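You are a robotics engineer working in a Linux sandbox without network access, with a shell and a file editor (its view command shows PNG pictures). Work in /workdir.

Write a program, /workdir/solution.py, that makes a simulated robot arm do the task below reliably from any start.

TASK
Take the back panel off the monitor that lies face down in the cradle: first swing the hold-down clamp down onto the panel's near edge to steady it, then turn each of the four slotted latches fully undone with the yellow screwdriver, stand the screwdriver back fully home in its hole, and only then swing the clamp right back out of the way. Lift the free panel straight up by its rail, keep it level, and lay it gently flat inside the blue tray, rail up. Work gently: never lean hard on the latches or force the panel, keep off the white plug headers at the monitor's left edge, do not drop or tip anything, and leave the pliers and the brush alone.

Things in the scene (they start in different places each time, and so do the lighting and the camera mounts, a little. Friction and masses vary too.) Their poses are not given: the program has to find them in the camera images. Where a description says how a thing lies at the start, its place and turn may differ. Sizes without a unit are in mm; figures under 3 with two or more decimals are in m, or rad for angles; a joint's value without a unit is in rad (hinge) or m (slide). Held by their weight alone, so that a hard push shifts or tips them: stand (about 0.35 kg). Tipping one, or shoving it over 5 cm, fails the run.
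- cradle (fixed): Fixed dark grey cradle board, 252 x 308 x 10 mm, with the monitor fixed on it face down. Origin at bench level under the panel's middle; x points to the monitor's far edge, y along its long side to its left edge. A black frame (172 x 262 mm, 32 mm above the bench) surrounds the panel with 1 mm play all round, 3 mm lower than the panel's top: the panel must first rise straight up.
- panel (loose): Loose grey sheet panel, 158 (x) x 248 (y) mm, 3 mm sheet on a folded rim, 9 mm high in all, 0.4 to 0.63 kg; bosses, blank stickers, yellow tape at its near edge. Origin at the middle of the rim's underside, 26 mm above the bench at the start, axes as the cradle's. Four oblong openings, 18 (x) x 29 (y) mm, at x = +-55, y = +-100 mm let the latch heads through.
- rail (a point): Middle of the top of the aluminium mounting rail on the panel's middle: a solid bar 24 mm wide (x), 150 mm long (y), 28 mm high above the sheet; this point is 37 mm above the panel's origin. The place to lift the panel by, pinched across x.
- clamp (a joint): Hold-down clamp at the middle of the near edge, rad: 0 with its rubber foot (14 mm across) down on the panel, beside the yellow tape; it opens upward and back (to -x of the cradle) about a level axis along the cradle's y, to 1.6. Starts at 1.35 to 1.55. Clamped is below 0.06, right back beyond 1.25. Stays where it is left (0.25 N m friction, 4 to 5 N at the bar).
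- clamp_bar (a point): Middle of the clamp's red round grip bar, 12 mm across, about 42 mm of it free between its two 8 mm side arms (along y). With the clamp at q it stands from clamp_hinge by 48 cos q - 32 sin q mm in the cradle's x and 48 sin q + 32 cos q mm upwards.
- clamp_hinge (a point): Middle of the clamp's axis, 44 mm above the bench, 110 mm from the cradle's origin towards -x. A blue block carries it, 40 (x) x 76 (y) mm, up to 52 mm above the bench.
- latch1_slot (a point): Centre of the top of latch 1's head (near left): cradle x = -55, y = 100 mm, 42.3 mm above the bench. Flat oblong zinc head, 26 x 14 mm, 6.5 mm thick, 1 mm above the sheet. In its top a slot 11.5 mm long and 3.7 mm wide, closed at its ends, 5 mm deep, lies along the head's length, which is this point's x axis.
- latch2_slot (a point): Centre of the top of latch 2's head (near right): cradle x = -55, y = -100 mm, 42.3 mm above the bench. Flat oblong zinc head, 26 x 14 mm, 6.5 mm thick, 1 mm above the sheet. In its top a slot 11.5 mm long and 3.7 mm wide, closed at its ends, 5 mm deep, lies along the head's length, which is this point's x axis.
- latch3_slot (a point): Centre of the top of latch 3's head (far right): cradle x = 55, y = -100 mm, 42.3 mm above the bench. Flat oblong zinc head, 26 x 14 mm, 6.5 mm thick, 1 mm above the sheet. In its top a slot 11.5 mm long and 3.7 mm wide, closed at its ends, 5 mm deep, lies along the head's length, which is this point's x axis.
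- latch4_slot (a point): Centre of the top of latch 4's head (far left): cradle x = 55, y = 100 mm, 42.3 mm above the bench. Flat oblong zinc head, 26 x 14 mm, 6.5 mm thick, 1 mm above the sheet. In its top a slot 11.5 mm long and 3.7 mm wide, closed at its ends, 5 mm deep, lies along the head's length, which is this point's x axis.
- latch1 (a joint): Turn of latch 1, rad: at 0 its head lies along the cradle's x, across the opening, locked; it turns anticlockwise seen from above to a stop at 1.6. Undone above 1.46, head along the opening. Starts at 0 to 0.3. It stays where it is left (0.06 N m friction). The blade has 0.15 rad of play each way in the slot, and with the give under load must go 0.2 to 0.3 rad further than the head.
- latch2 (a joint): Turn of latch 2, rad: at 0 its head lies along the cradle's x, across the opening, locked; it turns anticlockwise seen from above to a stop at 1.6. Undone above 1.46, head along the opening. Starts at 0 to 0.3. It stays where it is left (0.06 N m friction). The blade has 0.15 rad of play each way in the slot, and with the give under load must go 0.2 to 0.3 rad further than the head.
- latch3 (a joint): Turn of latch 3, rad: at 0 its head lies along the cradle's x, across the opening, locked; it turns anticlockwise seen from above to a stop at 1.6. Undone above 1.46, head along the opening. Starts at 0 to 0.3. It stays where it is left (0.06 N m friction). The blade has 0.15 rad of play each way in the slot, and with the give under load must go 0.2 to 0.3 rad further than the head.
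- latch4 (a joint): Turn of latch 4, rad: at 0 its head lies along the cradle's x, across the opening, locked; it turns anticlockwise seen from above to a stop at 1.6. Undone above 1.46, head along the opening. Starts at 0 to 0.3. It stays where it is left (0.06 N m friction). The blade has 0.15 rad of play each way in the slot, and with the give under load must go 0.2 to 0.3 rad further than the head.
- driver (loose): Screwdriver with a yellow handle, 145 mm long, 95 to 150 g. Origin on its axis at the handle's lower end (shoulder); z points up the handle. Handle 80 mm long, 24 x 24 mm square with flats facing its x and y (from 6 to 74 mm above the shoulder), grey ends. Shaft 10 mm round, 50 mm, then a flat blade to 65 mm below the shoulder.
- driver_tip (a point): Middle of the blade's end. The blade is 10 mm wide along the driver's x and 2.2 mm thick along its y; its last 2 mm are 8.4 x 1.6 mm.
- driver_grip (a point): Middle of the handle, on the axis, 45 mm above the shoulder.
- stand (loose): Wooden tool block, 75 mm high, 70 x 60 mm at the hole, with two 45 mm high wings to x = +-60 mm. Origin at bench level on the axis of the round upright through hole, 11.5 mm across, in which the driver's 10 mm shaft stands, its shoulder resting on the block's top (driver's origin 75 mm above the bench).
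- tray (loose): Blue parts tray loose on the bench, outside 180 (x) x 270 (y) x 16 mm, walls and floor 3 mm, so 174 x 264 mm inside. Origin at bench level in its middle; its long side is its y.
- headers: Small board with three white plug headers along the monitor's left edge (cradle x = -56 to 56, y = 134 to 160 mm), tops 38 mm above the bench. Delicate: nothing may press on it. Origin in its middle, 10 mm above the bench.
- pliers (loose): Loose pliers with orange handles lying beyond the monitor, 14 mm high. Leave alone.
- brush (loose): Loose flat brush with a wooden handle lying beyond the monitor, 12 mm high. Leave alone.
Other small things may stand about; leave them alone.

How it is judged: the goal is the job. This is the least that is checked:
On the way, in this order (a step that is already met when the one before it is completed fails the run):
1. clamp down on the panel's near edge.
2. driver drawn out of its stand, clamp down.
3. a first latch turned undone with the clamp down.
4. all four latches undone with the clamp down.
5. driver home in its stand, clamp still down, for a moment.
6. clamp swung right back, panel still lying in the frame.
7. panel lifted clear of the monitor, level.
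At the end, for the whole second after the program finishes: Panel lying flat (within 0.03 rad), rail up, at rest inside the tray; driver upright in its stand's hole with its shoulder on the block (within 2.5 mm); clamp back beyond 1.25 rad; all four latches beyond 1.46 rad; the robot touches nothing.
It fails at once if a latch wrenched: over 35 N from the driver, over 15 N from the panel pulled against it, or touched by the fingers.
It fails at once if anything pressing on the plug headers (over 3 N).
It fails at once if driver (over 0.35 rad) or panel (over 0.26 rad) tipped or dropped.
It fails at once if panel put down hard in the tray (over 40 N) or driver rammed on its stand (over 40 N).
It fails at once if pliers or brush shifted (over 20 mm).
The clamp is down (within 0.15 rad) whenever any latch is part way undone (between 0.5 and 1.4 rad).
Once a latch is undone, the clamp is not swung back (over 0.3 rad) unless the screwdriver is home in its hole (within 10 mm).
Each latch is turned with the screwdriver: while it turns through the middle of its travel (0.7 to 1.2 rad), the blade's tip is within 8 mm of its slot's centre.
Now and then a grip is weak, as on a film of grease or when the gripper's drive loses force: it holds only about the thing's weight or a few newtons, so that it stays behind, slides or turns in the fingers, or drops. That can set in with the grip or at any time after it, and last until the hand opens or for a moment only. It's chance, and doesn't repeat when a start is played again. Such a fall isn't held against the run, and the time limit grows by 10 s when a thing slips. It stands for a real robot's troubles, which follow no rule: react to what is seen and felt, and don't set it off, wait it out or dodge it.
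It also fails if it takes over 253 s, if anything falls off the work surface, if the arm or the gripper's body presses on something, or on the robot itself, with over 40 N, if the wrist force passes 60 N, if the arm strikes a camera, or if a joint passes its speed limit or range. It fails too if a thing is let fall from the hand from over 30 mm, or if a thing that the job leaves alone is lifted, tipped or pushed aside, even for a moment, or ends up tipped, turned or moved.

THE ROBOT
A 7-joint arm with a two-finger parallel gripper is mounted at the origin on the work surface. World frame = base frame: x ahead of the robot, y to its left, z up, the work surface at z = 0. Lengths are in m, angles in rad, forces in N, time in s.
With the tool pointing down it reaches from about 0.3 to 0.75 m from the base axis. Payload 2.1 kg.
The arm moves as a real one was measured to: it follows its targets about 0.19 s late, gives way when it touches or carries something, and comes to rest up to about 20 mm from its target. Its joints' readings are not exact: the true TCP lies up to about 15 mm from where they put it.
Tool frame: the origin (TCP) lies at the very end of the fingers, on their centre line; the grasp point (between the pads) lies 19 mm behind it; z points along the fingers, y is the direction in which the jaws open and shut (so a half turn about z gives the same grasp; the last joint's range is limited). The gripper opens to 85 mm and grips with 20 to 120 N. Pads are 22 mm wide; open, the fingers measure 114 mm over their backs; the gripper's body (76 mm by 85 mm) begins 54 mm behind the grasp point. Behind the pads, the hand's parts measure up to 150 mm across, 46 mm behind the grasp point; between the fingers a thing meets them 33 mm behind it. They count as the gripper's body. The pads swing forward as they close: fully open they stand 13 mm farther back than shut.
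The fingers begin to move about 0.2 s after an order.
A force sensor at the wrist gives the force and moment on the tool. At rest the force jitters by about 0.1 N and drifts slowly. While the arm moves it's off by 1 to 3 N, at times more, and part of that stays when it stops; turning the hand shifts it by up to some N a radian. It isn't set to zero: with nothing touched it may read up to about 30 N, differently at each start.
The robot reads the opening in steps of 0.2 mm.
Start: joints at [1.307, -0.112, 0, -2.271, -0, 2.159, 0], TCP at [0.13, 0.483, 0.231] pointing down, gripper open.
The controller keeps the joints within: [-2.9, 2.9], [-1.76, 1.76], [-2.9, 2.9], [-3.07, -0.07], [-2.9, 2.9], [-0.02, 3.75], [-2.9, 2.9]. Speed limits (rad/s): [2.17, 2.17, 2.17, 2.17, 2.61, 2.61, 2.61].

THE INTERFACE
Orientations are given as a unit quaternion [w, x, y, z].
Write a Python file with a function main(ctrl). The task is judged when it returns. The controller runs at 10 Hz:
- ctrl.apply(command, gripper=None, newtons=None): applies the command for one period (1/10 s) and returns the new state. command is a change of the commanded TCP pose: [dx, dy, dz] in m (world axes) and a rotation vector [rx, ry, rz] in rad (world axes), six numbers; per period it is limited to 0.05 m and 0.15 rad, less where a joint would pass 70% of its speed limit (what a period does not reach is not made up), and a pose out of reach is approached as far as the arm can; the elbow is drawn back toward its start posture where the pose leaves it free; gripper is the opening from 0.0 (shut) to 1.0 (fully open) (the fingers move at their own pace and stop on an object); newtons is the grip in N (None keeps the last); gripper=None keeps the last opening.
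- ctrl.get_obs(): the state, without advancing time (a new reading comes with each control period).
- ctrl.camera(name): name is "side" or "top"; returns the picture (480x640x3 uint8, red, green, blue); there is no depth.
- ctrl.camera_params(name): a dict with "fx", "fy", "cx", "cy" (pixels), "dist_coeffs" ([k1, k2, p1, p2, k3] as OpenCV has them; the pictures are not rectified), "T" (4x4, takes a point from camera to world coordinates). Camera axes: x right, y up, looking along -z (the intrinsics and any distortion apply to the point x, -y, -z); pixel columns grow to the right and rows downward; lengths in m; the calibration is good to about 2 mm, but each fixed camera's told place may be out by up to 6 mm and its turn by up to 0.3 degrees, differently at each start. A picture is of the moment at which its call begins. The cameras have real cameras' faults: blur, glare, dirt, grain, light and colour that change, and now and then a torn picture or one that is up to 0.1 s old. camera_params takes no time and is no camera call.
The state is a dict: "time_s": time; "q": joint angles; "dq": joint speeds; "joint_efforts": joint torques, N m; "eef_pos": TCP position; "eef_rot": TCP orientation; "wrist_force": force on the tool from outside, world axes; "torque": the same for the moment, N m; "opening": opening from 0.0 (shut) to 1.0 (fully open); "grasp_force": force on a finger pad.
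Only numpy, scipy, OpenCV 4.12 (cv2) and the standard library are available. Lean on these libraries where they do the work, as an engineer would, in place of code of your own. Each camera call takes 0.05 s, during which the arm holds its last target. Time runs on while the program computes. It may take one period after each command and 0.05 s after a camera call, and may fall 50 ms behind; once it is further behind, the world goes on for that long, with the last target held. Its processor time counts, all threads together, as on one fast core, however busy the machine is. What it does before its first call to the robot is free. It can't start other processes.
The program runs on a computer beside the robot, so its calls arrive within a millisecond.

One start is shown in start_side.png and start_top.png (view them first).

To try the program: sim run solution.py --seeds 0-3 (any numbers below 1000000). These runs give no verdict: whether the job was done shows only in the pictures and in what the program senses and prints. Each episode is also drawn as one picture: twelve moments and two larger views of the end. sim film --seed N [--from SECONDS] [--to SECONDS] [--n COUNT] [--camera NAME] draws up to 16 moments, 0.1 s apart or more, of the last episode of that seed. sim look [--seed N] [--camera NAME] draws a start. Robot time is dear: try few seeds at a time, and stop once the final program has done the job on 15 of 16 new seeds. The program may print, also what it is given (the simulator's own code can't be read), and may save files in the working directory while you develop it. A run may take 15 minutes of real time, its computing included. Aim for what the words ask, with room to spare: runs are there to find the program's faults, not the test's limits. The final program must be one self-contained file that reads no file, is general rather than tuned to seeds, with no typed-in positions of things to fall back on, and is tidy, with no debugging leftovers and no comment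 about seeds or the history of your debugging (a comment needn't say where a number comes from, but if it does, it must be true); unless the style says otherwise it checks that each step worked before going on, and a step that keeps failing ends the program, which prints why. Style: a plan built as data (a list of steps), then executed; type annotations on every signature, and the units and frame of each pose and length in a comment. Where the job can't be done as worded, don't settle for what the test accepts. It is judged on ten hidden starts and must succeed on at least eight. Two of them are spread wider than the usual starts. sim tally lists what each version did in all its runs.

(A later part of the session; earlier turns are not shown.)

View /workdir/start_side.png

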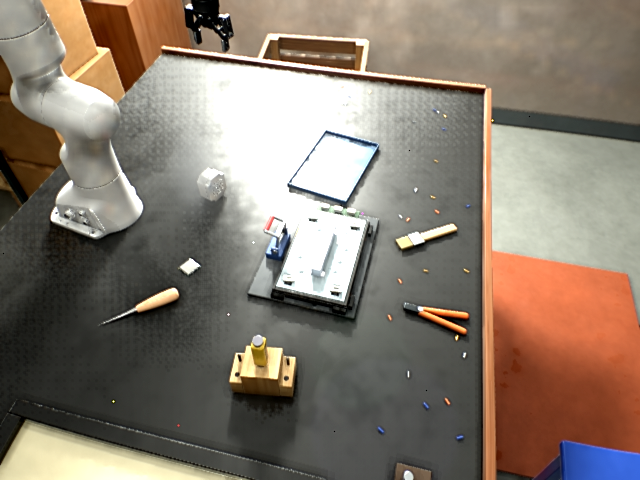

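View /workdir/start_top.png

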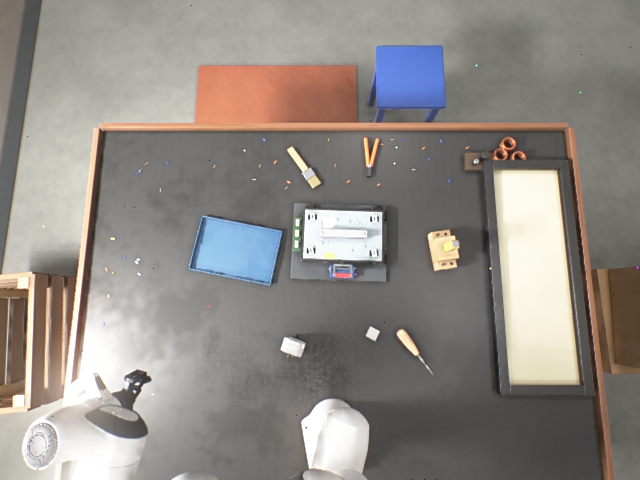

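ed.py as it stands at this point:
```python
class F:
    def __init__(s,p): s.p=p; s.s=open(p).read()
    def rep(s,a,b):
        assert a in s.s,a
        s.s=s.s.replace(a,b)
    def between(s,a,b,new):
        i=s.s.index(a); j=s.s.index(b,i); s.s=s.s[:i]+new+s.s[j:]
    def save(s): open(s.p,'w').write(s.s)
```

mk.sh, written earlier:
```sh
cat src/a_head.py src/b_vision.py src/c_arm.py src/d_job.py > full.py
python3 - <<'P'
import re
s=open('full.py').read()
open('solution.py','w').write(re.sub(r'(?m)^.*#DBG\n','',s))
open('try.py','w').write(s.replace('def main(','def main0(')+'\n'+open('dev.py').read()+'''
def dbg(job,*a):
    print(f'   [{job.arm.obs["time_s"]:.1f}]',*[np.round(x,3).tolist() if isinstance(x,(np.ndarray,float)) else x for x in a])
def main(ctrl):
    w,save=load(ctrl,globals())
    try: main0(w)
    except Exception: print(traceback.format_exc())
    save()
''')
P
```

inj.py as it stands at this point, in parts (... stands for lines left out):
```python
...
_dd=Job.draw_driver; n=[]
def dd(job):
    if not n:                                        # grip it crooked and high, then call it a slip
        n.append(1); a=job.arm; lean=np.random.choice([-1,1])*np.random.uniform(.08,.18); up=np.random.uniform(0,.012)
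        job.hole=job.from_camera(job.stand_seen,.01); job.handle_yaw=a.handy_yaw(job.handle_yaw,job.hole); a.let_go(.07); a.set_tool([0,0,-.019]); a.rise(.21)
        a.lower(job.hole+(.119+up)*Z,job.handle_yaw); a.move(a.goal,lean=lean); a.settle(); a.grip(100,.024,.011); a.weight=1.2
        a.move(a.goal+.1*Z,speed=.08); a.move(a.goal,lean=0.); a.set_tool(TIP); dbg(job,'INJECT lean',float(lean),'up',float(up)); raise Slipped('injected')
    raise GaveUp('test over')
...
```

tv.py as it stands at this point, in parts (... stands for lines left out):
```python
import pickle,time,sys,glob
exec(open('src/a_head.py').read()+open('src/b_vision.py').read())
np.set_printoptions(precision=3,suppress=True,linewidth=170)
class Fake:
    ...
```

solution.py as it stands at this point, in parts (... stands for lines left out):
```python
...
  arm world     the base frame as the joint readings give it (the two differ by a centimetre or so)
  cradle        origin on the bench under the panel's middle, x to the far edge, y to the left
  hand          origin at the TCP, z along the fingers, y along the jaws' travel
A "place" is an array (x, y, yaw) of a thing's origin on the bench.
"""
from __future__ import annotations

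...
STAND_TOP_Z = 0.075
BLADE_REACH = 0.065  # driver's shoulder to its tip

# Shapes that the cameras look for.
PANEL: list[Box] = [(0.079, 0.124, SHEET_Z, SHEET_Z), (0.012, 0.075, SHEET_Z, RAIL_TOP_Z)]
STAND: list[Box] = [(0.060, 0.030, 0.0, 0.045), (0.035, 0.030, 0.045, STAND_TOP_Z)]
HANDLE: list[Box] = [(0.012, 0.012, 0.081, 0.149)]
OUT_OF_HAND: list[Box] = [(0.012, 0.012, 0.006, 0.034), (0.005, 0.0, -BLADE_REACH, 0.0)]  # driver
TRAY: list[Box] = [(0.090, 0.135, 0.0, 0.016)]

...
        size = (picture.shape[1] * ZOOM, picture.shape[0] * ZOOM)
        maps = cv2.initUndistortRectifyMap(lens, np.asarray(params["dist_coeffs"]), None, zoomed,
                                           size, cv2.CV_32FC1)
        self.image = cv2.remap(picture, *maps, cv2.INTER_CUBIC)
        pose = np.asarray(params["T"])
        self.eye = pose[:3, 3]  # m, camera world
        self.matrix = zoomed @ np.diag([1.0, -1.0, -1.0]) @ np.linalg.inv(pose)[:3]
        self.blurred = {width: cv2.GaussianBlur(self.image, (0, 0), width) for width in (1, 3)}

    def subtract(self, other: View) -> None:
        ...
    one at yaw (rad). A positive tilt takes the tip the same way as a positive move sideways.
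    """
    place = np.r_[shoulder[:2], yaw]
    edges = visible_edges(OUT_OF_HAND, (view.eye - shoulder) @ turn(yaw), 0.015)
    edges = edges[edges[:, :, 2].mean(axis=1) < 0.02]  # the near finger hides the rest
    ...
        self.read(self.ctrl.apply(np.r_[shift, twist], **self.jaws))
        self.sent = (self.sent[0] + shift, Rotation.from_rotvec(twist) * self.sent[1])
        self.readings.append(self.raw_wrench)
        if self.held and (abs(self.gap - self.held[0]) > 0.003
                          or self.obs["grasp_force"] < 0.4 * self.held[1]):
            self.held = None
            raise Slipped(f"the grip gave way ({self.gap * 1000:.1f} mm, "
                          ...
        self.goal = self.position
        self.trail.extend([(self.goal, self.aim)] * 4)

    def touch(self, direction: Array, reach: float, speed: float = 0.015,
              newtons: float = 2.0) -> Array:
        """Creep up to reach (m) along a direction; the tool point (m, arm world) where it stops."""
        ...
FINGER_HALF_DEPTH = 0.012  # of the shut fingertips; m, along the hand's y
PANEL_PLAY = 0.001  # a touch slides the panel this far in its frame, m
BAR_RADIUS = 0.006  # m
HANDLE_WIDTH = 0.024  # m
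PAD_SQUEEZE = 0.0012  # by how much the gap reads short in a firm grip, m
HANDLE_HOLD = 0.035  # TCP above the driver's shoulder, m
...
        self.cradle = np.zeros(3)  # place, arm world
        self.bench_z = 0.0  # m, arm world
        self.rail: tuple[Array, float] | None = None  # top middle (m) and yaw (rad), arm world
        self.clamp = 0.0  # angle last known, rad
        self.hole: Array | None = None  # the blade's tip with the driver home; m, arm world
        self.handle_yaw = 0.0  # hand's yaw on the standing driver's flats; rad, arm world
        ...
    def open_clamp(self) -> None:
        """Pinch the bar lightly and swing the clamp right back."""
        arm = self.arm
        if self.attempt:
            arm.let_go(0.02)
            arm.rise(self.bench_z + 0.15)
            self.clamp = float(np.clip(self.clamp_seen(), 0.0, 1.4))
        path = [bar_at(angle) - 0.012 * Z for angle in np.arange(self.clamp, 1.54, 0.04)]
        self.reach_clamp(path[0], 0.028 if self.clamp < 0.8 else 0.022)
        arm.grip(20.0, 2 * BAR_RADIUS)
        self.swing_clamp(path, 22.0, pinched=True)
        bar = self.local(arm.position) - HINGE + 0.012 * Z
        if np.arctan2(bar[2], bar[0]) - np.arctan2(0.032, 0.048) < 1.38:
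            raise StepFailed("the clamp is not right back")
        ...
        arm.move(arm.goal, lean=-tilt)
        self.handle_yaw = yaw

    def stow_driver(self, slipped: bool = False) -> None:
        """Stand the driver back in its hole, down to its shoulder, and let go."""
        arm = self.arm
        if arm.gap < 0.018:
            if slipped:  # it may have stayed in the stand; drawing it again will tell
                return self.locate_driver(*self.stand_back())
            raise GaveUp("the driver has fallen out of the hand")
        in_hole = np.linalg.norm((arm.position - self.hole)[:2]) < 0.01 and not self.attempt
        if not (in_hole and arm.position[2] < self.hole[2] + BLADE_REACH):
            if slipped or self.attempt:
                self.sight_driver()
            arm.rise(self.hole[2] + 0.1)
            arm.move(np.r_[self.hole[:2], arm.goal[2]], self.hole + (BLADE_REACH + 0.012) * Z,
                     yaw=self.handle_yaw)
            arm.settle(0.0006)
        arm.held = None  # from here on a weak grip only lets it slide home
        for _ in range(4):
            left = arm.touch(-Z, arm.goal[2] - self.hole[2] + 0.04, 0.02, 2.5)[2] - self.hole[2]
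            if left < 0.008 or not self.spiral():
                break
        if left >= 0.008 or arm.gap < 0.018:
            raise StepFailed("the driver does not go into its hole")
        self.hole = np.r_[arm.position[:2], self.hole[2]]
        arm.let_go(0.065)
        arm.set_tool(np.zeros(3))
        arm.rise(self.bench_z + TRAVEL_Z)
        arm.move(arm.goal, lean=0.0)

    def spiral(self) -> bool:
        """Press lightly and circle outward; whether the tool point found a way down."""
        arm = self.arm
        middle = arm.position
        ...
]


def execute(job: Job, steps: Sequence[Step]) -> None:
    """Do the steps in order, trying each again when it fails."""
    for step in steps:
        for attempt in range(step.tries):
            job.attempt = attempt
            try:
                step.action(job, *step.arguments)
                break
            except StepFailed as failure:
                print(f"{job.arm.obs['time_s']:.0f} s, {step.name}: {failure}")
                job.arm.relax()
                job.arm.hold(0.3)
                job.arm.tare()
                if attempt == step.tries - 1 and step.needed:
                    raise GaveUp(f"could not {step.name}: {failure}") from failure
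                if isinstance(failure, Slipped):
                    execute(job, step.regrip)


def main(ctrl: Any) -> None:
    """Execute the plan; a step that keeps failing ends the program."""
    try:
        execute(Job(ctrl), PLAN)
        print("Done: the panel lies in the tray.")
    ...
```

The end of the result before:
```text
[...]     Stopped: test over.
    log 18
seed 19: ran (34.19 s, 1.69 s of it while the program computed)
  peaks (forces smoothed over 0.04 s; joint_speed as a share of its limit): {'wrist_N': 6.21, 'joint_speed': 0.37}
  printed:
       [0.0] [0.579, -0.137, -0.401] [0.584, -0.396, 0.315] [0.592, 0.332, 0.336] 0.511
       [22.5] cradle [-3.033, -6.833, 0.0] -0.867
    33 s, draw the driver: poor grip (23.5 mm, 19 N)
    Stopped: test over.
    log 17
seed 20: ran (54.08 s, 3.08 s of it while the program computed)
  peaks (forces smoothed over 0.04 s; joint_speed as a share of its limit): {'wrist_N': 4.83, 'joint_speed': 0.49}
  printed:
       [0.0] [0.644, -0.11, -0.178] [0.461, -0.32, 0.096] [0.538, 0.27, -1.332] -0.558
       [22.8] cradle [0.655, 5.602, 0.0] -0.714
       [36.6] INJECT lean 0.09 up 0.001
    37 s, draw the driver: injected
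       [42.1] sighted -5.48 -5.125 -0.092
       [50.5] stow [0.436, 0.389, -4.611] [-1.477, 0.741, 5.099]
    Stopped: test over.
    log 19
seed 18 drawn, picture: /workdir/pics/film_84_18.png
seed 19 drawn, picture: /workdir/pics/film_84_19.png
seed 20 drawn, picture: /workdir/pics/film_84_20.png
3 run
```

```bash
cd /workdir; sed -i 's/n.append(1); a=job.arm; lean/a=job.arm; lean/; s/a.weight=1.2$/a.weight=1.2; n.append(1)/; s/a.set_tool(\[0,0,-.019\]); a.rise(.21)/a.set_tool([0,0,-.019]); a.rise(.21)/' inj.py; python3 inj.py; (sim run injC.py --seeds 15-15 > oc.txt & sim run injC.py --seeds 18-19 > od.txt; wait); cat oc.txt od.txt | grep -v "feel \[\| in \["
```

```text
seed 15: ran (71.23 s, 2.52 s of it while the program computed)
  peaks (forces smoothed over 0.04 s; joint_speed as a share of its limit): {'wrist_N': 5.96, 'joint_speed': 0.49}
  printed:
       [0.0] [0.606, -0.071, -0.007] [0.467, -0.398, 0.204] [0.437, 0.358, -0.803] -0.516
       [21.5] cradle [0.36, -2.693, 0.0] -0.853
       [36.0] INJECT lean -0.151 up 0.003
    36 s, draw the driver: injected
       [40.6] sighted 4.523 15.927 0.132
       [48.2] stow [0.239, -0.052, 19.14] [-0.523, 0.492, 4.548]
    55 s, put the slipped driver back: the driver does not go into its hole
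       [58.9] sighted 7.65 -1.391 0.119
       [67.5] stow [0.866, 0.562, 1.674] [-0.849, 1.835, 4.781]
    Stopped: test over.
    log 22
seed 15 drawn, picture: /workdir/pics/film_85_15.png
1 run
seed 18: ran (51.56 s, 2.86 s of it while the program computed)
  peaks (forces smoothed over 0.04 s; joint_speed as a share of its limit): {'wrist_N': 5.72, 'joint_speed': 0.35}
  printed:
       [0.0] [0.622, 0.0, -0.358] [0.42, -0.322, -0.137] [0.329, 0.268, -0.599] 0.452
       [22.5] cradle [0.789, -1.387, 0.0] -0.822
       [36.5] INJECT lean 0.102 up 0.006
    36 s, draw the driver: injected
       [39.8] sighted -6.829 -4.764 -0.107
       [48.0] stow [0.363, 0.339, 1.612] [-1.915, 0.739, 4.764]
    Stopped: test over.
    log 20
seed 19: ran (50.7 s, 2.1 s of it while the program computed)
  peaks (forces smoothed over 0.04 s; joint_speed as a share of its limit): {'wrist_N': 6.21, 'joint_speed': 0.37}
  printed:
       [0.0] [0.579, -0.137, -0.401] [0.584, -0.396, 0.315] [0.592, 0.332, 0.336] 0.511
       [22.6] cradle [-3.033, -6.832, 0.0] -0.868
       [34.5] INJECT lean 0.086 up 0.011
    35 s, draw the driver: injected
       [38.6] sighted -5.922 -14.711 -0.083
       [47.2] stow [0.201, -0.269, -2.384] [-0.767, 0.096, 2.669]
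    Stopped: test over.
    log 21
seed 18 drawn, picture: /workdir/pics/film_87_18.png
seed 19 drawn, picture: /workdir/pics/film_87_19.png
2 run
```

```bash
cd /workdir; python3 - <<'E'
from ed import F
f=F('src/d_job.py')
f.between("def execute(","def main(",'''def execute(job: Job, steps: Sequence[Step]) -> None:
    """Do the steps in order, trying each again when it fails."""
    for step in steps:
        why: StepFailed | None = None
        for attempt in range(step.tries):
            try:
                if why is not None:
                    job.arm.stand_still()
                if isinstance(why, Slipped):
                    execute(job, step.regrip)
                job.attempt = attempt
                step.action(job, *step.arguments)
                break
            except StepFailed as failure:
                why = failure
                print(f"{job.arm.obs['time_s']:.0f} s, {step.name}: {why}")
        else:
            if step.needed:
                raise GaveUp(f"could not {step.name}: {why}")


''')
f.between("        if self.attempt:\n            arm.let_go(0.02)","        arm.grip(20.0",'''        if self.clamp is None:
            arm.let_go(0.02)
            arm.rise(self.bench_z + 0.15)
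            self.clamp = float(np.clip(self.clamp_seen(), 0.0, 1.4))
        path = [bar_at(angle) - BAR_HOLD * Z for angle in np.arange(self.clamp, 1.54, 0.04)]
        self.reach_clamp(path[0], 0.028 if self.clamp < 0.8 else 0.022)
''')
f.rep("        self.swing_clamp(path, 22.0","        self.clamp = None\n        self.swing_clamp(path, 22.0")
f.rep("HINGE + 0.012 * Z","HINGE + BAR_HOLD * Z")
f.rep("HANDLE_WIDTH = ","BAR_HOLD = 0.012  # TCP below the bar's middle when it pinches it, m\nHANDLE_WIDTH = ")
f.rep("self.clamp = 0.0  # angle last known, rad","self.clamp: float | None = 0.0  # its angle when it is to be opened, if known; rad")
f.between("    def stow_driver","        self.hole = np.r_[arm.position",'''    def stow_driver(self, slipped: bool = False) -> None:
        """Stand the driver back in its hole, down to its shoulder, and let go."""
        arm = self.arm
        if arm.gap < 0.018:
            if not slipped:
                raise GaveUp("the driver has fallen out of the hand")
            self.locate_driver(*self.stand_back())  # it may have stayed in the stand
            return
        doubtful = slipped or self.attempt > 0  # of how the driver sits in the hand
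        from_home = arm.position - self.hole
        if self.attempt or np.linalg.norm(from_home[:2]) > 0.01 or from_home[2] > BLADE_REACH:
            if doubtful:
                self.sight_driver()
            arm.rise(self.hole[2] + 0.1)
            arm.move(np.r_[self.hole[:2], arm.goal[2]], self.hole + (BLADE_REACH + 0.012) * Z,
                     yaw=self.handle_yaw)
            arm.settle(0.0006)
        arm.held = None  # from here on a weak grip only lets it slide home
        for _ in range(4):
            left = arm.touch(-Z, arm.goal[2] - self.hole[2] + 0.04, 0.02, 2.5)[2] - self.hole[2]
            dbg(self, 'stow', (arm.position - self.hole) * 1e3, arm.force)  #DBG
            home = left < (0.022 if doubtful else 0.004)
            if home or not self.spiral():
                break
        if not home or arm.gap < 0.018:
            raise StepFailed("the driver does not go into its hole")
''')
f.rep('''        """Press lightly and circle outward; whether the tool point found a way down."""''','''        """Press lightly and circle outward; whether the tool point finds a way down."""''')
f.save()
f=F('src/c_arm.py')
f.rep('''        if self.held and (abs(self.gap - self.held[0]) > 0.003
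''','''        if self.held and (not -0.003 < self.gap - self.held[0] < 0.006
''')
f.rep('''    def touch(''','''    def stand_still(self) -> None:
        """Stop where the hand is and take what it feels there as zero."""
        self.relax()
        self.hold(0.4)
        self.tare()

    def touch(''')
f.save()
f=F('src/b_vision.py')
f.rep("self.image = cv2.remap","image = cv2.remap"); f.rep("GaussianBlur(self.image","GaussianBlur(image"); f.save()
f=F('src/a_head.py')
f.rep('''A "place" is an array (x, y, yaw) of a thing's origin on the bench.
''','''A "place" is an array (x, y, yaw) of a thing's origin on the bench. Numbers given to Job.at are
cradle-frame positions, and those added to Job.bench_z are heights above the bench.
''')
f.rep("# Shapes that the cameras look for.","# Shapes that the cameras look for, each in its own thing's frame.")
f.between("OUT_OF_HAND","TRAY:","HELD_DRIVER: list[Box] = [(0.012, 0.012, 0.006, 0.034), (0.005, 0.0, -BLADE_REACH, 0.0)]\n")
f.rep("HANDLE: list[Box] = [(0.012, 0.012, 0.081, 0.149)]","HANDLE: list[Box] = [(0.012, 0.012, 0.081, 0.149)]  # standing; z from the bench")
f.save()
E
sed -i 's/OUT_OF_HAND/HELD_DRIVER/' src/b_vision.py; sh mk.sh; awk 'length>102{print FILENAME": "FNR": "length}' solution.py; wc -l solution.py; sed -n '/the job$/,$p' solution.py
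```

```text
solution.py: 173: 105
solution.py: 267: 104
solution.py: 305: 104
solution.py: 311: 104
1153 solution.py
# ---------------------------------------------------------------------------- the job

FINGER_HALF_WIDTH = 0.011  # m, along the hand's x
FINGER_HALF_DEPTH = 0.012  # of the shut fingertips; m, along the hand's y
PANEL_PLAY = 0.001  # a touch slides the panel this far in its frame, m
BAR_RADIUS = 0.006  # m
BAR_HOLD = 0.012  # TCP below the bar's middle when it pinches it, m
HANDLE_WIDTH = 0.024  # m
PAD_SQUEEZE = 0.0012  # by how much the gap reads short in a firm grip, m
HANDLE_HOLD = 0.035  # TCP above the driver's shoulder, m
TIP = (HANDLE_HOLD + BLADE_REACH) * Z  # the blade's tip in a perfect grip; m, hand frame
RAIL_HOLD = 0.006  # TCP above the sheet when it grips the rail, m
SHEET_IN_TRAY_Z = 0.012  # m above the bench
SLOT_START = 0.15  # middle of the range of angles a latch starts in, rad
SEATED = 0.0038  # depth beyond which the blade's full width is in a slot, m
TRAVEL_Z = 0.185  # of the TCP, clear of the standing driver; m above the bench
# Ways to look for a slot, in order: shift along it (m) and twist of the blade (rad).
SWEEPS = [(0.0, 0.0), (-0.002, 0.06), (0.002, -0.06), (-0.004, -0.06), (0.004, 0.06)]


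class Job:
    """What is known of the scene, and the steps of the job."""

    def __init__(self, ctrl: Any) -> None:
        self.ctrl = ctrl
        self.arm = Arm(ctrl)
        self.park = self.arm.position  # out of both cameras' way; m, arm world
        self.attempt = 0  # of the running step, from 0
        self.panel_seen = np.zeros(3)  # place in the top view, camera world
        self.stand_seen = np.zeros(3)  # likewise
        self.tray_seen = np.zeros(3)  # likewise
        self.mismatch = np.zeros(3)  # side view's places minus the top view's
        self.cradle = np.zeros(3)  # place, arm world
        self.bench_z = 0.0  # m, arm world
        self.rail: tuple[Array, float] | None = None  # top middle (m) and yaw (rad), arm world
        self.clamp: float | None = 0.0  # its angle when it is to be opened, if known; rad
        self.hole: Array | None = None  # the blade's tip with the driver home; m, arm world
        self.handle_yaw = 0.0  # hand's yaw on the standing driver's flats; rad, arm world
        self.crosswise = False  # whether the blade lies along the hand's y instead of its x
        self.blade_yaw = 0.0  # hand's yaw with the blade along the cradle's x; rad, arm world
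        self.slot_angles = dict.fromkeys(LATCHES, SLOT_START)  # rad, cradle frame
        self.slots_found: dict[int, Array] = {}  # m, cradle frame

    def at(self, x: float, y: float, z: float) -> Array:
        """Arm-world position (m) of a cradle-frame one."""
        return placed(self.cradle, (x, y, z)) + self.bench_z * Z

    def local(self, point: Array) -> Array:
        """Cradle-frame position (m) of an arm-world one."""
        return (point - self.at(0, 0, 0)) @ turn(self.cradle[2])

    def along(self, vector: Vector) -> Array:
        """Arm-world form of a cradle-frame vector."""
        return turn(self.cradle[2]) @ vector

    def from_camera(self, place: Array, z: float) -> Array:
        """Arm-world position (m) at height z (m) over a place seen by the top camera."""
        return np.r_[place[:2] - self.panel_seen[:2], z] + self.at(0, 0, 0)

    def feel(self, direction: Array, reach: float, speed: float = 0.012) -> Array:
        """Touch along a cradle-frame direction and back off; the contact (m, cradle frame)."""
        contact = self.arm.touch(self.along(direction), reach, speed, 1.6)
        self.arm.move(contact - 0.004 * self.along(direction))
        return self.local(contact)

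    def feel_rail_from(self, x: float, y: float, reach: float, speed: float = 0.012) -> Array:
        """Come down beside the rail at x, y and touch it; the contact. All in m, cradle frame."""
        self.arm.rise(self.bench_z + 0.072)
        self.arm.move(self.at(x, y, 0.072), self.at(x, y, 0.054))
        return self.feel(-Y if y > RAIL_HALF[1] else -np.sign(x) * X, reach, speed)

    def clamp_seen(self) -> float:
        """The clamp's angle (rad) as the side camera shows it."""
        angle = clamp_angle(View(self.ctrl, "side", 3), self.panel_seen + self.mismatch)
        return angle

    def stand_back(self) -> tuple[View, View]:
        """Open the hand, take it out of the way and return the top and the side view."""
        arm = self.arm
        arm.let_go(0.055)
        arm.set_tool(np.zeros(3))
        arm.rise(self.bench_z + TRAVEL_Z)
        arm.move(self.park, yaw=arm.goal_yaw + azimuth(self.park) - azimuth(arm.goal), speed=0.4)
        arm.hold(0.2)
        return View(self.ctrl, "top"), View(self.ctrl, "side")

    def locate_driver(self, top: View, side: View) -> None:
        """Find the stand and the flats of the driver in it, and tie the side view to the top."""
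        self.stand_seen = find_stand(top, side, self.panel_seen)
        things = [(PANEL, self.panel_seen), (STAND, self.stand_seen), (TRAY, self.tray_seen)]
        shift = best_shift(side, things, 0.021)[0]
        stand = fit_edges(side, STAND, self.stand_seen + shift)[0]
        self.mismatch = (stand - self.stand_seen) * [1, 1, 0]
        self.handle_yaw = handle_yaw((top, side), (self.stand_seen, stand))
        self.hole = None

    def look(self) -> None:
        """Find the panel, the tray, the stand and the driver's flats."""
        top, side = View(self.ctrl, "top"), View(self.ctrl, "side")
        self.panel_seen = find_panel(top, side)
        if clamp_angle(top, self.panel_seen) < 1.1:
            raise StepFailed("the open clamp is not beside what was taken for the panel")
        self.tray_seen = find_tray(top, side, self.panel_seen)
        self.locate_driver(top, side)
        self.cradle = self.panel_seen + 0.3 * self.mismatch

    def feel_rail(self) -> None:
        """Place the cradle in the arm's world by touching the sheet and the rail, fingers shut."""
        arm = self.arm
        arm.set_jaws(0.0, 60.0)
        arm.rise(TRAVEL_Z)
        arm.move(self.at(0.047, 0, TRAVEL_Z), self.at(0.047, 0, 0.062),
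                 yaw=arm.handy_yaw(self.cradle[2] + np.pi / 2, self.cradle), speed=0.4)
        height = self.feel(-Z, 0.05, 0.018)[2] - SHEET_Z
        if abs(height) > 0.018:
            raise StepFailed("the fingers did not come down on the sheet")
        self.bench_z += height
        arm.move(self.at(0.047, 0, 0.054))
        far = self.feel(-X, 0.05, 0.018)[0]
        span = 2 * (RAIL_HALF[0] + FINGER_HALF_DEPTH - PANEL_PLAY)
        near = self.feel_rail_from(far - span - 0.011, 0, 0.022)[0]
        if abs(far - near - span) > 0.005:
            raise StepFailed("what the fingers touched is not as wide as the rail")
        self.cradle[:2] += self.along((far + near) / 2 * X)[:2]
        end = self.feel_rail_from(0, 0.108, 0.045, 0.018)[1]
        self.cradle[:2] += self.along((end - RAIL_HALF[1] - FINGER_HALF_WIDTH + PANEL_PLAY) * Y)[:2]
        self.rail = (self.at(0, 0, RAIL_TOP_Z), self.cradle[2])

    def reach_clamp(self, point: Array, gap: float) -> None:
        """Come down on a point (m, cradle frame) with the jaws across the bar, gap (m) open."""
        arm = self.arm
        arm.set_jaws(gap, 60.0)
        arm.rise(self.bench_z + 0.12)
        arm.lower(self.at(*point), arm.handy_yaw(self.cradle[2] + np.pi / 2, self.cradle), 0.15)

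    def swing_clamp(self, path: Sequence[Array], newtons: float, pinched: bool) -> bool:
        """Follow a path (m, cradle frame) against the clamp's friction; True if newtons stop it.

        With the bar pinched, the hand gives way across the path and lets the hinge guide it.
        """
        arm = self.arm
        trim, push, stopped = arm.trim.copy(), np.zeros(3), False
        steps = np.gradient(path, axis=0)
        for i in [*range(len(path)), *[-1] * 5]:
            across = self.along(np.cross(steps[i], Y) / np.linalg.norm(steps[i]))
            push += 0.5 * (-0.6 * arm.force - push)
            push -= pinched * (push @ across) * across
            arm.tick(self.at(*path[i]), push=push, yielding=[across] * pinched)
            stopped = np.linalg.norm(arm.force) > newtons
            if stopped or np.linalg.norm(self.at(*path[-1]) - arm.position) < 0.004:
                break
        arm.trim = trim
        arm.relax()
        arm.hold(0.3)
        return stopped

    def close_clamp(self) -> None:
        """Push the bar over with the backs of the shut fingers until the foot is on the panel."""
        arm = self.arm
        behind = np.array([-BAR_RADIUS - FINGER_HALF_DEPTH, 0.0, -0.010])
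        path = [bar_at(angle) + behind for angle in np.arange(1.55, 0.0, -0.04)]
        path += [path[-1] + travel * X for travel in np.arange(0.001, 0.02, 0.001)]
        self.reach_clamp(path[0] - 0.006 * X, 0.0)
        stopped = self.swing_clamp(path, 15.0, pinched=False)
        short = (bar_at(0.0) + behind - self.local(arm.position))[0]
        arm.move(arm.goal - self.along(0.006 * X))
        arm.rise(self.bench_z + 0.15)
        if not stopped or (short > 0.003 and self.clamp_seen() > 0.15):
            raise StepFailed("the clamp is not down")

    def open_clamp(self) -> None:
        """Pinch the bar lightly and swing the clamp right back."""
        arm = self.arm
        if self.clamp is None:
            arm.let_go(0.02)
            arm.rise(self.bench_z + 0.15)
            self.clamp = float(np.clip(self.clamp_seen(), 0.0, 1.4))
        path = [bar_at(angle) - BAR_HOLD * Z for angle in np.arange(self.clamp, 1.54, 0.04)]
        self.reach_clamp(path[0], 0.028 if self.clamp < 0.8 else 0.022)
        arm.grip(20.0, 2 * BAR_RADIUS)
        self.clamp = None
        self.swing_clamp(path, 22.0, pinched=True)
        bar = self.local(arm.position) - HINGE + BAR_HOLD * Z
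        if np.arctan2(bar[2], bar[0]) - np.arctan2(0.032, 0.048) < 1.38:
            raise StepFailed("the clamp is not right back")
        arm.let_go(0.02)
        arm.rise(self.bench_z + 0.12)

    def grip_flats(self) -> None:
        """Grip the standing handle, turning the hand until the pads lie square on its flats."""
        arm = self.arm
        way, last = 1.0, np.inf
        for tries_left in (3, 2, 1, 0):
            arm.grip(100.0, HANDLE_WIDTH, 0.011)
            across = (arm.gap + PAD_SQUEEZE) / (np.sqrt(2) * HANDLE_WIDTH)
            askew = np.arcsin(min(across, 1.0)) - np.pi / 4  # rad, one way or the other
            if askew < 0.035:
                return
            if not tries_left:
                raise StepFailed("the pads do not come square on the handle")
            way, last = -way if askew > last else way, askew
            self.handle_yaw += way * (askew + 0.03)  # corners sink in, so the gap understates it
            arm.let_go(0.045)
            arm.move(arm.goal, yaw=self.handle_yaw)
            arm.hold(0.2)

    def draw_driver(self) -> None:
        """Grip the driver's handle, see that the grip holds, and draw it out of the stand."""
        arm = self.arm
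        if self.attempt and not 0.018 < arm.gap < 0.036:  # the jaws met something else, or nothing
            self.locate_driver(*self.stand_back())
        if self.hole is None:
            self.hole = self.from_camera(self.stand_seen, STAND_TOP_Z - BLADE_REACH)
        self.handle_yaw = arm.handy_yaw(self.handle_yaw, self.hole)
        arm.let_go(0.07)
        arm.set_tool(TIP)
        if np.linalg.norm((arm.goal - self.hole)[:2]) > 0.01:
            arm.rise(self.bench_z + TRAVEL_Z - TIP[2])
        arm.lower(self.hole, self.handle_yaw)
        self.grip_flats()
        gripped = arm.position
        for newtons in (2, 4, 6, 8, 8, 8, 8, 4, 0):  # the load it will bear on the latches, and more
            arm.tick(gripped, push=-newtons * Z, yielding=[Z])
            if arm.position[2] < gripped[2] - 0.003:
                raise StepFailed("the handle slides in the fingers")
        self.hole = gripped
        arm.weight = 1.2
        arm.move(self.hole + 0.075 * Z, speed=0.07)
        arm.move(self.hole + 0.11 * Z)
        arm.hold(0.3)

    def gauge_blade(self) -> None:
        """Learn where the blade's tip is in the hand by touching the rail with it."""
        arm = self.arm

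        def shift_tip(error: Array) -> None:
            """Correct the tool point, found to read too far by error (m, cradle frame)."""
            shift = -arm.rotation.inv().apply(self.along(error))
            arm.set_tool(arm.tool + shift)
            self.hole = self.hole + turn(self.handle_yaw) @ (shift * [1, -1, 0])

        self.blade_yaw = arm.handy_yaw(self.cradle[2] + self.crosswise * np.pi / 2, self.cradle, 2.0)
        arm.rise(self.bench_z + 0.115)
        arm.move(self.at(0, 0.05, 0.115), self.at(0, 0.05, 0.08), yaw=self.blade_yaw + SLOT_START)
        shift_tip((self.feel(-Z, 0.022)[2] - RAIL_TOP_Z) * Z)
        if abs(arm.tool[2] - TIP[2]) > 0.005:
            raise Slipped("the driver has slid along the fingers")
        far = self.feel_rail_from(0.032, 0.05, 0.027)[0]
        near = self.feel_rail_from(far - 0.043, 0.05, 0.022)[0]
        if far - near < 0.022:
            raise Slipped("the driver gives way to a touch")
        if far - near < 0.0285:
            self.crosswise = not self.crosswise
            raise StepFailed("the blade lies across the way it was taken to")
        shift_tip((far + near) / 2 * X)
        shift_tip((self.feel_rail_from(0, 0.088, 0.024)[1] - RAIL_HALF[1]) * Y)

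    def slot(self, latch: int) -> Array:
        """Top centre of a latch's slot (m, arm world), allowing for the slots already found."""
        rows, misses = [np.diag([0.5, 0.5, 0.1])], [np.zeros(3)]  # weakly: no shift, no turn
        for number, found in self.slots_found.items():
            x, y = LATCHES[number]
            rows.append([[1, 0, -y], [0, 1, x]])
            misses.append(found[:2] - (x, y))
        dx, dy, turned = np.linalg.lstsq(np.vstack(rows), np.concatenate(misses), rcond=None)[0]
        x, y = LATCHES[latch]
        return self.at(x + dx - turned * y, y + dy + turned * x, HEAD_TOP_Z)

    def check_blade(self, latch: int, top: float) -> None:
        """Raise Slipped if the blade reads where a latch topped at top (m) cannot let it be."""
        position = self.arm.position
        if position[2] < top - 0.007 or np.linalg.norm((position - self.slot(latch))[:2]) > 0.009:
            raise Slipped("the driver gives way on the latch")

    def enter_slot(self, latch: int, shift: float, twist: float) -> float | None:
        """Slide the blade across a latch's head until it drops into the slot.

        shift (m, along the slot) and twist (rad) vary the attempt. Returns the height of the
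        head's top (m, arm world), or None if the blade did not drop in.
        """
        arm = self.arm
        angle = self.slot_angles[latch]
        yaw = self.blade_yaw + angle + twist
        lengthwise, across = self.along(turn(angle) @ X), self.along(turn(angle) @ Y)
        centre = self.slot(latch) + shift * lengthwise
        start = centre - 0.0035 * across
        arm.rise(self.bench_z + 0.054)
        if self.crosses_clamp_or_rail(start):
            arm.rise(self.bench_z + 0.10)
        arm.move(np.r_[start[:2], arm.goal[2]], start + 0.007 * Z, yaw=yaw)
        arm.settle(0.001, 0.8)
        top = arm.touch(-Z, 0.009, 0.008, 1.5)[2]
        if top > centre[2] + 0.003:
            raise Slipped("the driver has slid along the fingers")
        if top < centre[2] - 0.0015:  # it has come down straight into the slot
            return centre[2]
        centre[2] = top
        for i, offset in enumerate(np.arange(-0.0035, 0.005, 0.0003)):
            arm.tick(centre + offset * across, yaw + 0.1 * np.sin(0.7 * i), -4.5 * Z, [Z])
            if arm.position[2] < top - 0.0012:
                return top
        arm.relax()
        return None

    def crosses_clamp_or_rail(self, point: Array) -> bool:
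        """Whether the way to a point (m, arm world) passes over the rail or the lowered clamp."""
        x, y, _ = np.linspace(self.local(self.arm.goal), self.local(point), 40).T
        return bool(np.any((abs(x) < 0.018) & (abs(y) < 0.077) | (x < -0.04) & (abs(y) < 0.04)))

    def seat_blade(self, latch: int, top: float) -> None:
        """Jiggle the blade until its full width is in the slot below top (m, arm world)."""
        arm = self.arm
        angle = self.slot_angles[latch]
        middle = arm.position
        for i in range(40):
            if arm.position[2] < top - SEATED:
                break
            jiggle = [3.5 * np.sin(0.4 * i), -1.5 * np.sin(0.27 * i), -4.5]
            arm.tick(middle, self.blade_yaw + angle + 0.2 * np.sin(0.62 * i),
                     self.along(turn(angle) @ jiggle), [X, Y, Z])
            self.check_blade(latch, top)
        for _ in range(4):
            arm.tick(arm.position, push=-3 * Z, yielding=[X, Y, Z])
            self.check_blade(latch, top)

    def undo_latch(self, latch: int) -> None:
        """Find a latch's slot and turn it up to its stop, following the slot as it goes."""
        arm = self.arm
        tops = (self.enter_slot(latch, shift, twist) for shift, twist in SWEEPS)
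        top = next((top for top in tops if top is not None), None)
        if top is None:
            raise Slipped("the blade does not find the slot")
        self.seat_blade(latch, top)
        found = self.local(arm.position)

        def turn_to(angle: float) -> float:
            """Turn the blade for a period to angle (rad, cradle frame); the moment felt, N m."""
            arm.tick(arm.position, self.blade_yaw + angle, -2.5 * Z, [X, Y, Z])
            self.check_blade(latch, top)
            if arm.position[2] > top - 0.001:
                raise StepFailed("the blade came out of the slot")
            return -arm.torque[2]

        # The head lags the blade by play and give, and by more on the blade's narrow end alone.
        angle, started = arm.goal_yaw - self.blade_yaw, self.slot_angles[latch]
        while angle < (1.87 if arm.position[2] < top - SEATED else 2.15) and arm.obs["q"][6] > -2.8:
            angle += 0.07 if angle < 1.6 else 0.025
            turn_to(angle)
            self.slot_angles[latch] = float(np.clip(angle - 0.4, self.slot_angles[latch], 1.55))
        loaded = np.mean([turn_to(angle) for _ in range(4)])
        for back in (0.1, 0.2, 0.25, 0.25, 0.25):
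            turn_to(angle - back)
        arm.relax()
        arm.rise(self.bench_z + 0.056)
        arm.hold(0.1)
        # The sensor's zero shifts with yaw, so the load is judged against the same yaw in the air.
        arm.move(arm.goal, yaw=self.blade_yaw + angle)
        arm.hold(0.4)
        load = loaded + (np.mean(arm.readings, axis=0) - arm.zero)[5]
        if load < 0.025 or angle < 1.78:
            self.slot_angles[latch] = started if load < 0.025 else self.slot_angles[latch]
            raise StepFailed("the blade did not drive the latch all the way")
        self.slots_found[latch] = found

    def renew_grip(self) -> None:
        """Over the panel, rest a slipping driver on its tip and grip it again before it can fall."""
        arm = self.arm
        arm.held = None
        x, y, z = self.local(arm.position)
        if arm.gap < 0.018 or abs(x) > 0.07 or abs(y) > 0.115 or z > 0.085:
            return
        arm.touch(-Z, z - 0.02, 0.012, 1.2)
        arm.set_jaws(0.032)
        arm.hold(0.1)
        arm.grip(100.0, HANDLE_WIDTH, 0.004)

    def sight_driver(self) -> None:
        """See how a slipped driver sits in the hand, and lean the hand to stand it upright."""
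        arm = self.arm
        eye = self.ctrl.camera_params("side")["T"][:3, 3]
        yaw = arm.handy_yaw(azimuth(self.hole - eye) + np.pi / 2, self.hole)
        arm.set_tool(TIP)
        arm.rise(self.hole[2] + 0.11)
        above = self.hole + 0.11 * Z
        arm.move(above - 0.07 * turn(nearest(yaw, 0.0)) @ X, yaw=yaw, lean=0.0)
        background = View(self.ctrl, "side", 3)
        arm.move(above)
        arm.settle()
        view = View(self.ctrl, "side", 3)
        view.subtract(background)
        shoulder = arm.position - self.hole + placed(self.stand_seen + self.mismatch, STAND_TOP_Z * Z)
        sideways, up, tilt = fit_held_driver(view, shoulder, yaw)
        arm.set_tool([sideways + BLADE_REACH * np.sin(tilt), 0.0,
                      HANDLE_HOLD - up + BLADE_REACH * np.cos(tilt)])
        arm.move(arm.goal, lean=-tilt)
        self.handle_yaw = yaw

    def stow_driver(self, slipped: bool = False) -> None:
        """Stand the driver back in its hole, down to its shoulder, and let go."""
        arm = self.arm
        if arm.gap < 0.018:
            if not slipped:
                raise GaveUp("the driver has fallen out of the hand")
            self.locate_driver(*self.stand_back())  # it may have stayed in the stand
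            return
        doubtful = slipped or self.attempt > 0  # of how the driver sits in the hand
        from_home = arm.position - self.hole
        if self.attempt or np.linalg.norm(from_home[:2]) > 0.01 or from_home[2] > BLADE_REACH:
            if doubtful:
                self.sight_driver()
            arm.rise(self.hole[2] + 0.1)
            arm.move(np.r_[self.hole[:2], arm.goal[2]], self.hole + (BLADE_REACH + 0.012) * Z,
                     yaw=self.handle_yaw)
            arm.settle(0.0006)
        arm.held = None  # from here on a weak grip only lets it slide home
        for _ in range(4):
            left = arm.touch(-Z, arm.goal[2] - self.hole[2] + 0.04, 0.02, 2.5)[2] - self.hole[2]
            home = left < (0.022 if doubtful else 0.004)
            if home or not self.spiral():
                break
        if not home or arm.gap < 0.018:
            raise StepFailed("the driver does not go into its hole")
        self.hole = np.r_[arm.position[:2], self.hole[2]]
        arm.let_go(0.065)
        arm.set_tool(np.zeros(3))
        arm.rise(self.bench_z + TRAVEL_Z)
        arm.move(arm.goal, lean=0.0)

    def spiral(self) -> bool:
        """Press lightly and circle outward; whether the tool point finds a way down."""
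        arm = self.arm
        middle = arm.position
        for i in range(65):
            arm.tick(middle + (0.001 + 0.00008 * i) * turn(0.55 * i) @ X, push=-3 * Z, yielding=[Z])
            if arm.position[2] < middle[2] - 0.002:
                break
        arm.relax()
        return arm.position[2] < middle[2] - 0.002

    def refind_rail(self) -> None:
        """See where the panel has come to lie, and feel how high its rail is."""
        arm = self.arm
        place, z = find_loose_panel(*self.stand_back(), self.mismatch)
        rail = self.from_camera(place, z + RAIL_TOP_Z - SHEET_Z)
        arm.set_jaws(0.0, 60.0)
        arm.move(np.r_[rail[:2], self.bench_z + TRAVEL_Z], rail + 0.025 * Z,
                 yaw=arm.handy_yaw(place[2] + np.pi / 2, rail), speed=0.4)
        rail[2] = arm.touch(-Z, 0.04, 0.018)[2]
        arm.rise(rail[2] + 0.01)
        self.rail = (rail, place[2])

    def lift_panel(self) -> None:
        """Grip the rail and lift the panel straight up, off the latches and out of the frame."""
        arm = self.arm
        if self.rail is None:
            self.refind_rail()
        hold = self.rail[0] - (RAIL_TOP_Z - SHEET_Z - RAIL_HOLD) * Z
        arm.let_go(0.055)
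        if np.linalg.norm((arm.goal - hold)[:2]) > 0.01:
            arm.rise(self.bench_z + 0.12)
        arm.lower(hold, arm.handy_yaw(self.rail[1] + np.pi / 2, hold), 0.09)
        arm.grip(110.0, 2 * RAIL_HALF[0])
        start = arm.position
        arm.held = (arm.gap, 0.0)  # a weakening grip is no reason to let go in the air
        for height in np.arange(0.001, 0.02, 0.001):
            arm.weight = min(5.0, 800 * height)
            arm.tick(start + height * Z)
            weak = arm.obs["grasp_force"] < 50.0 or (height > 0.012 and -arm.force[2] < 2.5)
            if weak or -arm.force[2] > 12.0:
                arm.move(start, speed=0.03)
                raise StepFailed("the grip is weak" if weak else "the panel is caught")
        self.rail = None
        arm.move(np.r_[start[:2], self.bench_z + 0.141], speed=0.12)
        arm.hold(0.3)
        arm.weight = float(np.clip(-arm.force[2], 3.9, 6.3))

    def lay_panel(self) -> None:
        """Set the panel down in the tray, stand back and see that it lies inside."""
        arm = self.arm
        tray = self.tray_seen
        rest = self.from_camera(tray, SHEET_IN_TRAY_Z + RAIL_HOLD)
        arm.move(np.r_[rest[:2], arm.goal[2]], rest + 0.04 * Z,
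                 yaw=arm.handy_yaw(tray[2] + np.pi / 2, rest), speed=0.25)
        arm.settle()
        arm.move(rest + 0.026 * Z, speed=0.03)
        contact = arm.touch(-Z, 0.034, 0.012, 0.6 * arm.weight)
        for _ in range(4):
            arm.tick(contact, push=-(arm.weight + 1.0) * Z, yielding=[Z])
        arm.relax()
        top, lying = self.stand_back()[0], panel_at(SHEET_IN_TRAY_Z)
        place = fit_edges(top, lying, tray + best_shift(top, [(lying, tray)], 0.018)[0])[0]
        corners = placed(place, [(x, y, 0.0) for x in PANEL_HALF[0] * np.array([-1, 1])
                                 for y in PANEL_HALF[1] * np.array([-1, 1])])
        overhang = abs((corners - [tray[0], tray[1], 0.0]) @ turn(tray[2]))[:, :2] - TRAY[0][:2]
        felt_floor = contact[2] < rest[2] + 0.004  # then only a gross miss in the picture counts
        if overhang.max() > (0.01 if felt_floor else -0.003):
            raise Slipped("the panel does not lie inside the tray")


@dataclass(frozen=True)
class Step:
    """One entry of the plan: a method of Job that raises StepFailed unless it has worked."""

    name: str
    action: Callable[..., None]
    arguments: tuple[Any, ...] = ()
    regrip: tuple[Step, ...] = ()  # what to do after a slip, before the next try
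    tries: int = 4
    needed: bool = True  # whether the program ends if all tries fail


RENEW = Step("renew the grip", Job.renew_grip, tries=2, needed=False)
PUT_BACK = Step("put the slipped driver back", Job.stow_driver, (True,))
DRAW = Step("draw the driver", Job.draw_driver, regrip=(PUT_BACK,))
GAUGE = Step("gauge the blade", Job.gauge_blade, regrip=(RENEW, PUT_BACK, DRAW))

PLAN = [
    Step("find the things", Job.look),
    Step("feel where the rail is", Job.feel_rail),
    Step("swing the clamp down", Job.close_clamp),
    DRAW,
    GAUGE,
    *[Step(f"undo latch {latch}", Job.undo_latch, (latch,), (RENEW, PUT_BACK, DRAW, GAUGE))
      for latch in (1, 4, 3, 2)],
    Step("stand the driver home", Job.stow_driver, regrip=(RENEW,)),
    Step("swing the clamp back", Job.open_clamp),
    Step("lift the panel", Job.lift_panel),
    Step("lay the panel in the tray", Job.lay_panel,
         regrip=(Step("pick the panel up again", Job.lift_panel),)),
]


def execute(job: Job, steps: Sequence[Step]) -> None:
    """Do the steps in order, trying each again when it fails."""
    for step in steps:
        why: StepFailed | None = None
        for attempt in range(step.tries):
            try:
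                if why is not None:
                    job.arm.stand_still()
                if isinstance(why, Slipped):
                    execute(job, step.regrip)
                job.attempt = attempt
                step.action(job, *step.arguments)
                break
            except StepFailed as failure:
                why = failure
                print(f"{job.arm.obs['time_s']:.0f} s, {step.name}: {why}")
        else:
            if step.needed:
                raise GaveUp(f"could not {step.name}: {why}")


def main(ctrl: Any) -> None:
    """Execute the plan; a step that keeps failing ends the program."""
    try:
        execute(Job(ctrl), PLAN)
        print("Done: the panel lies in the tray.")
    except GaveUp as reason:
        print(f"Stopped: {reason}.")
```

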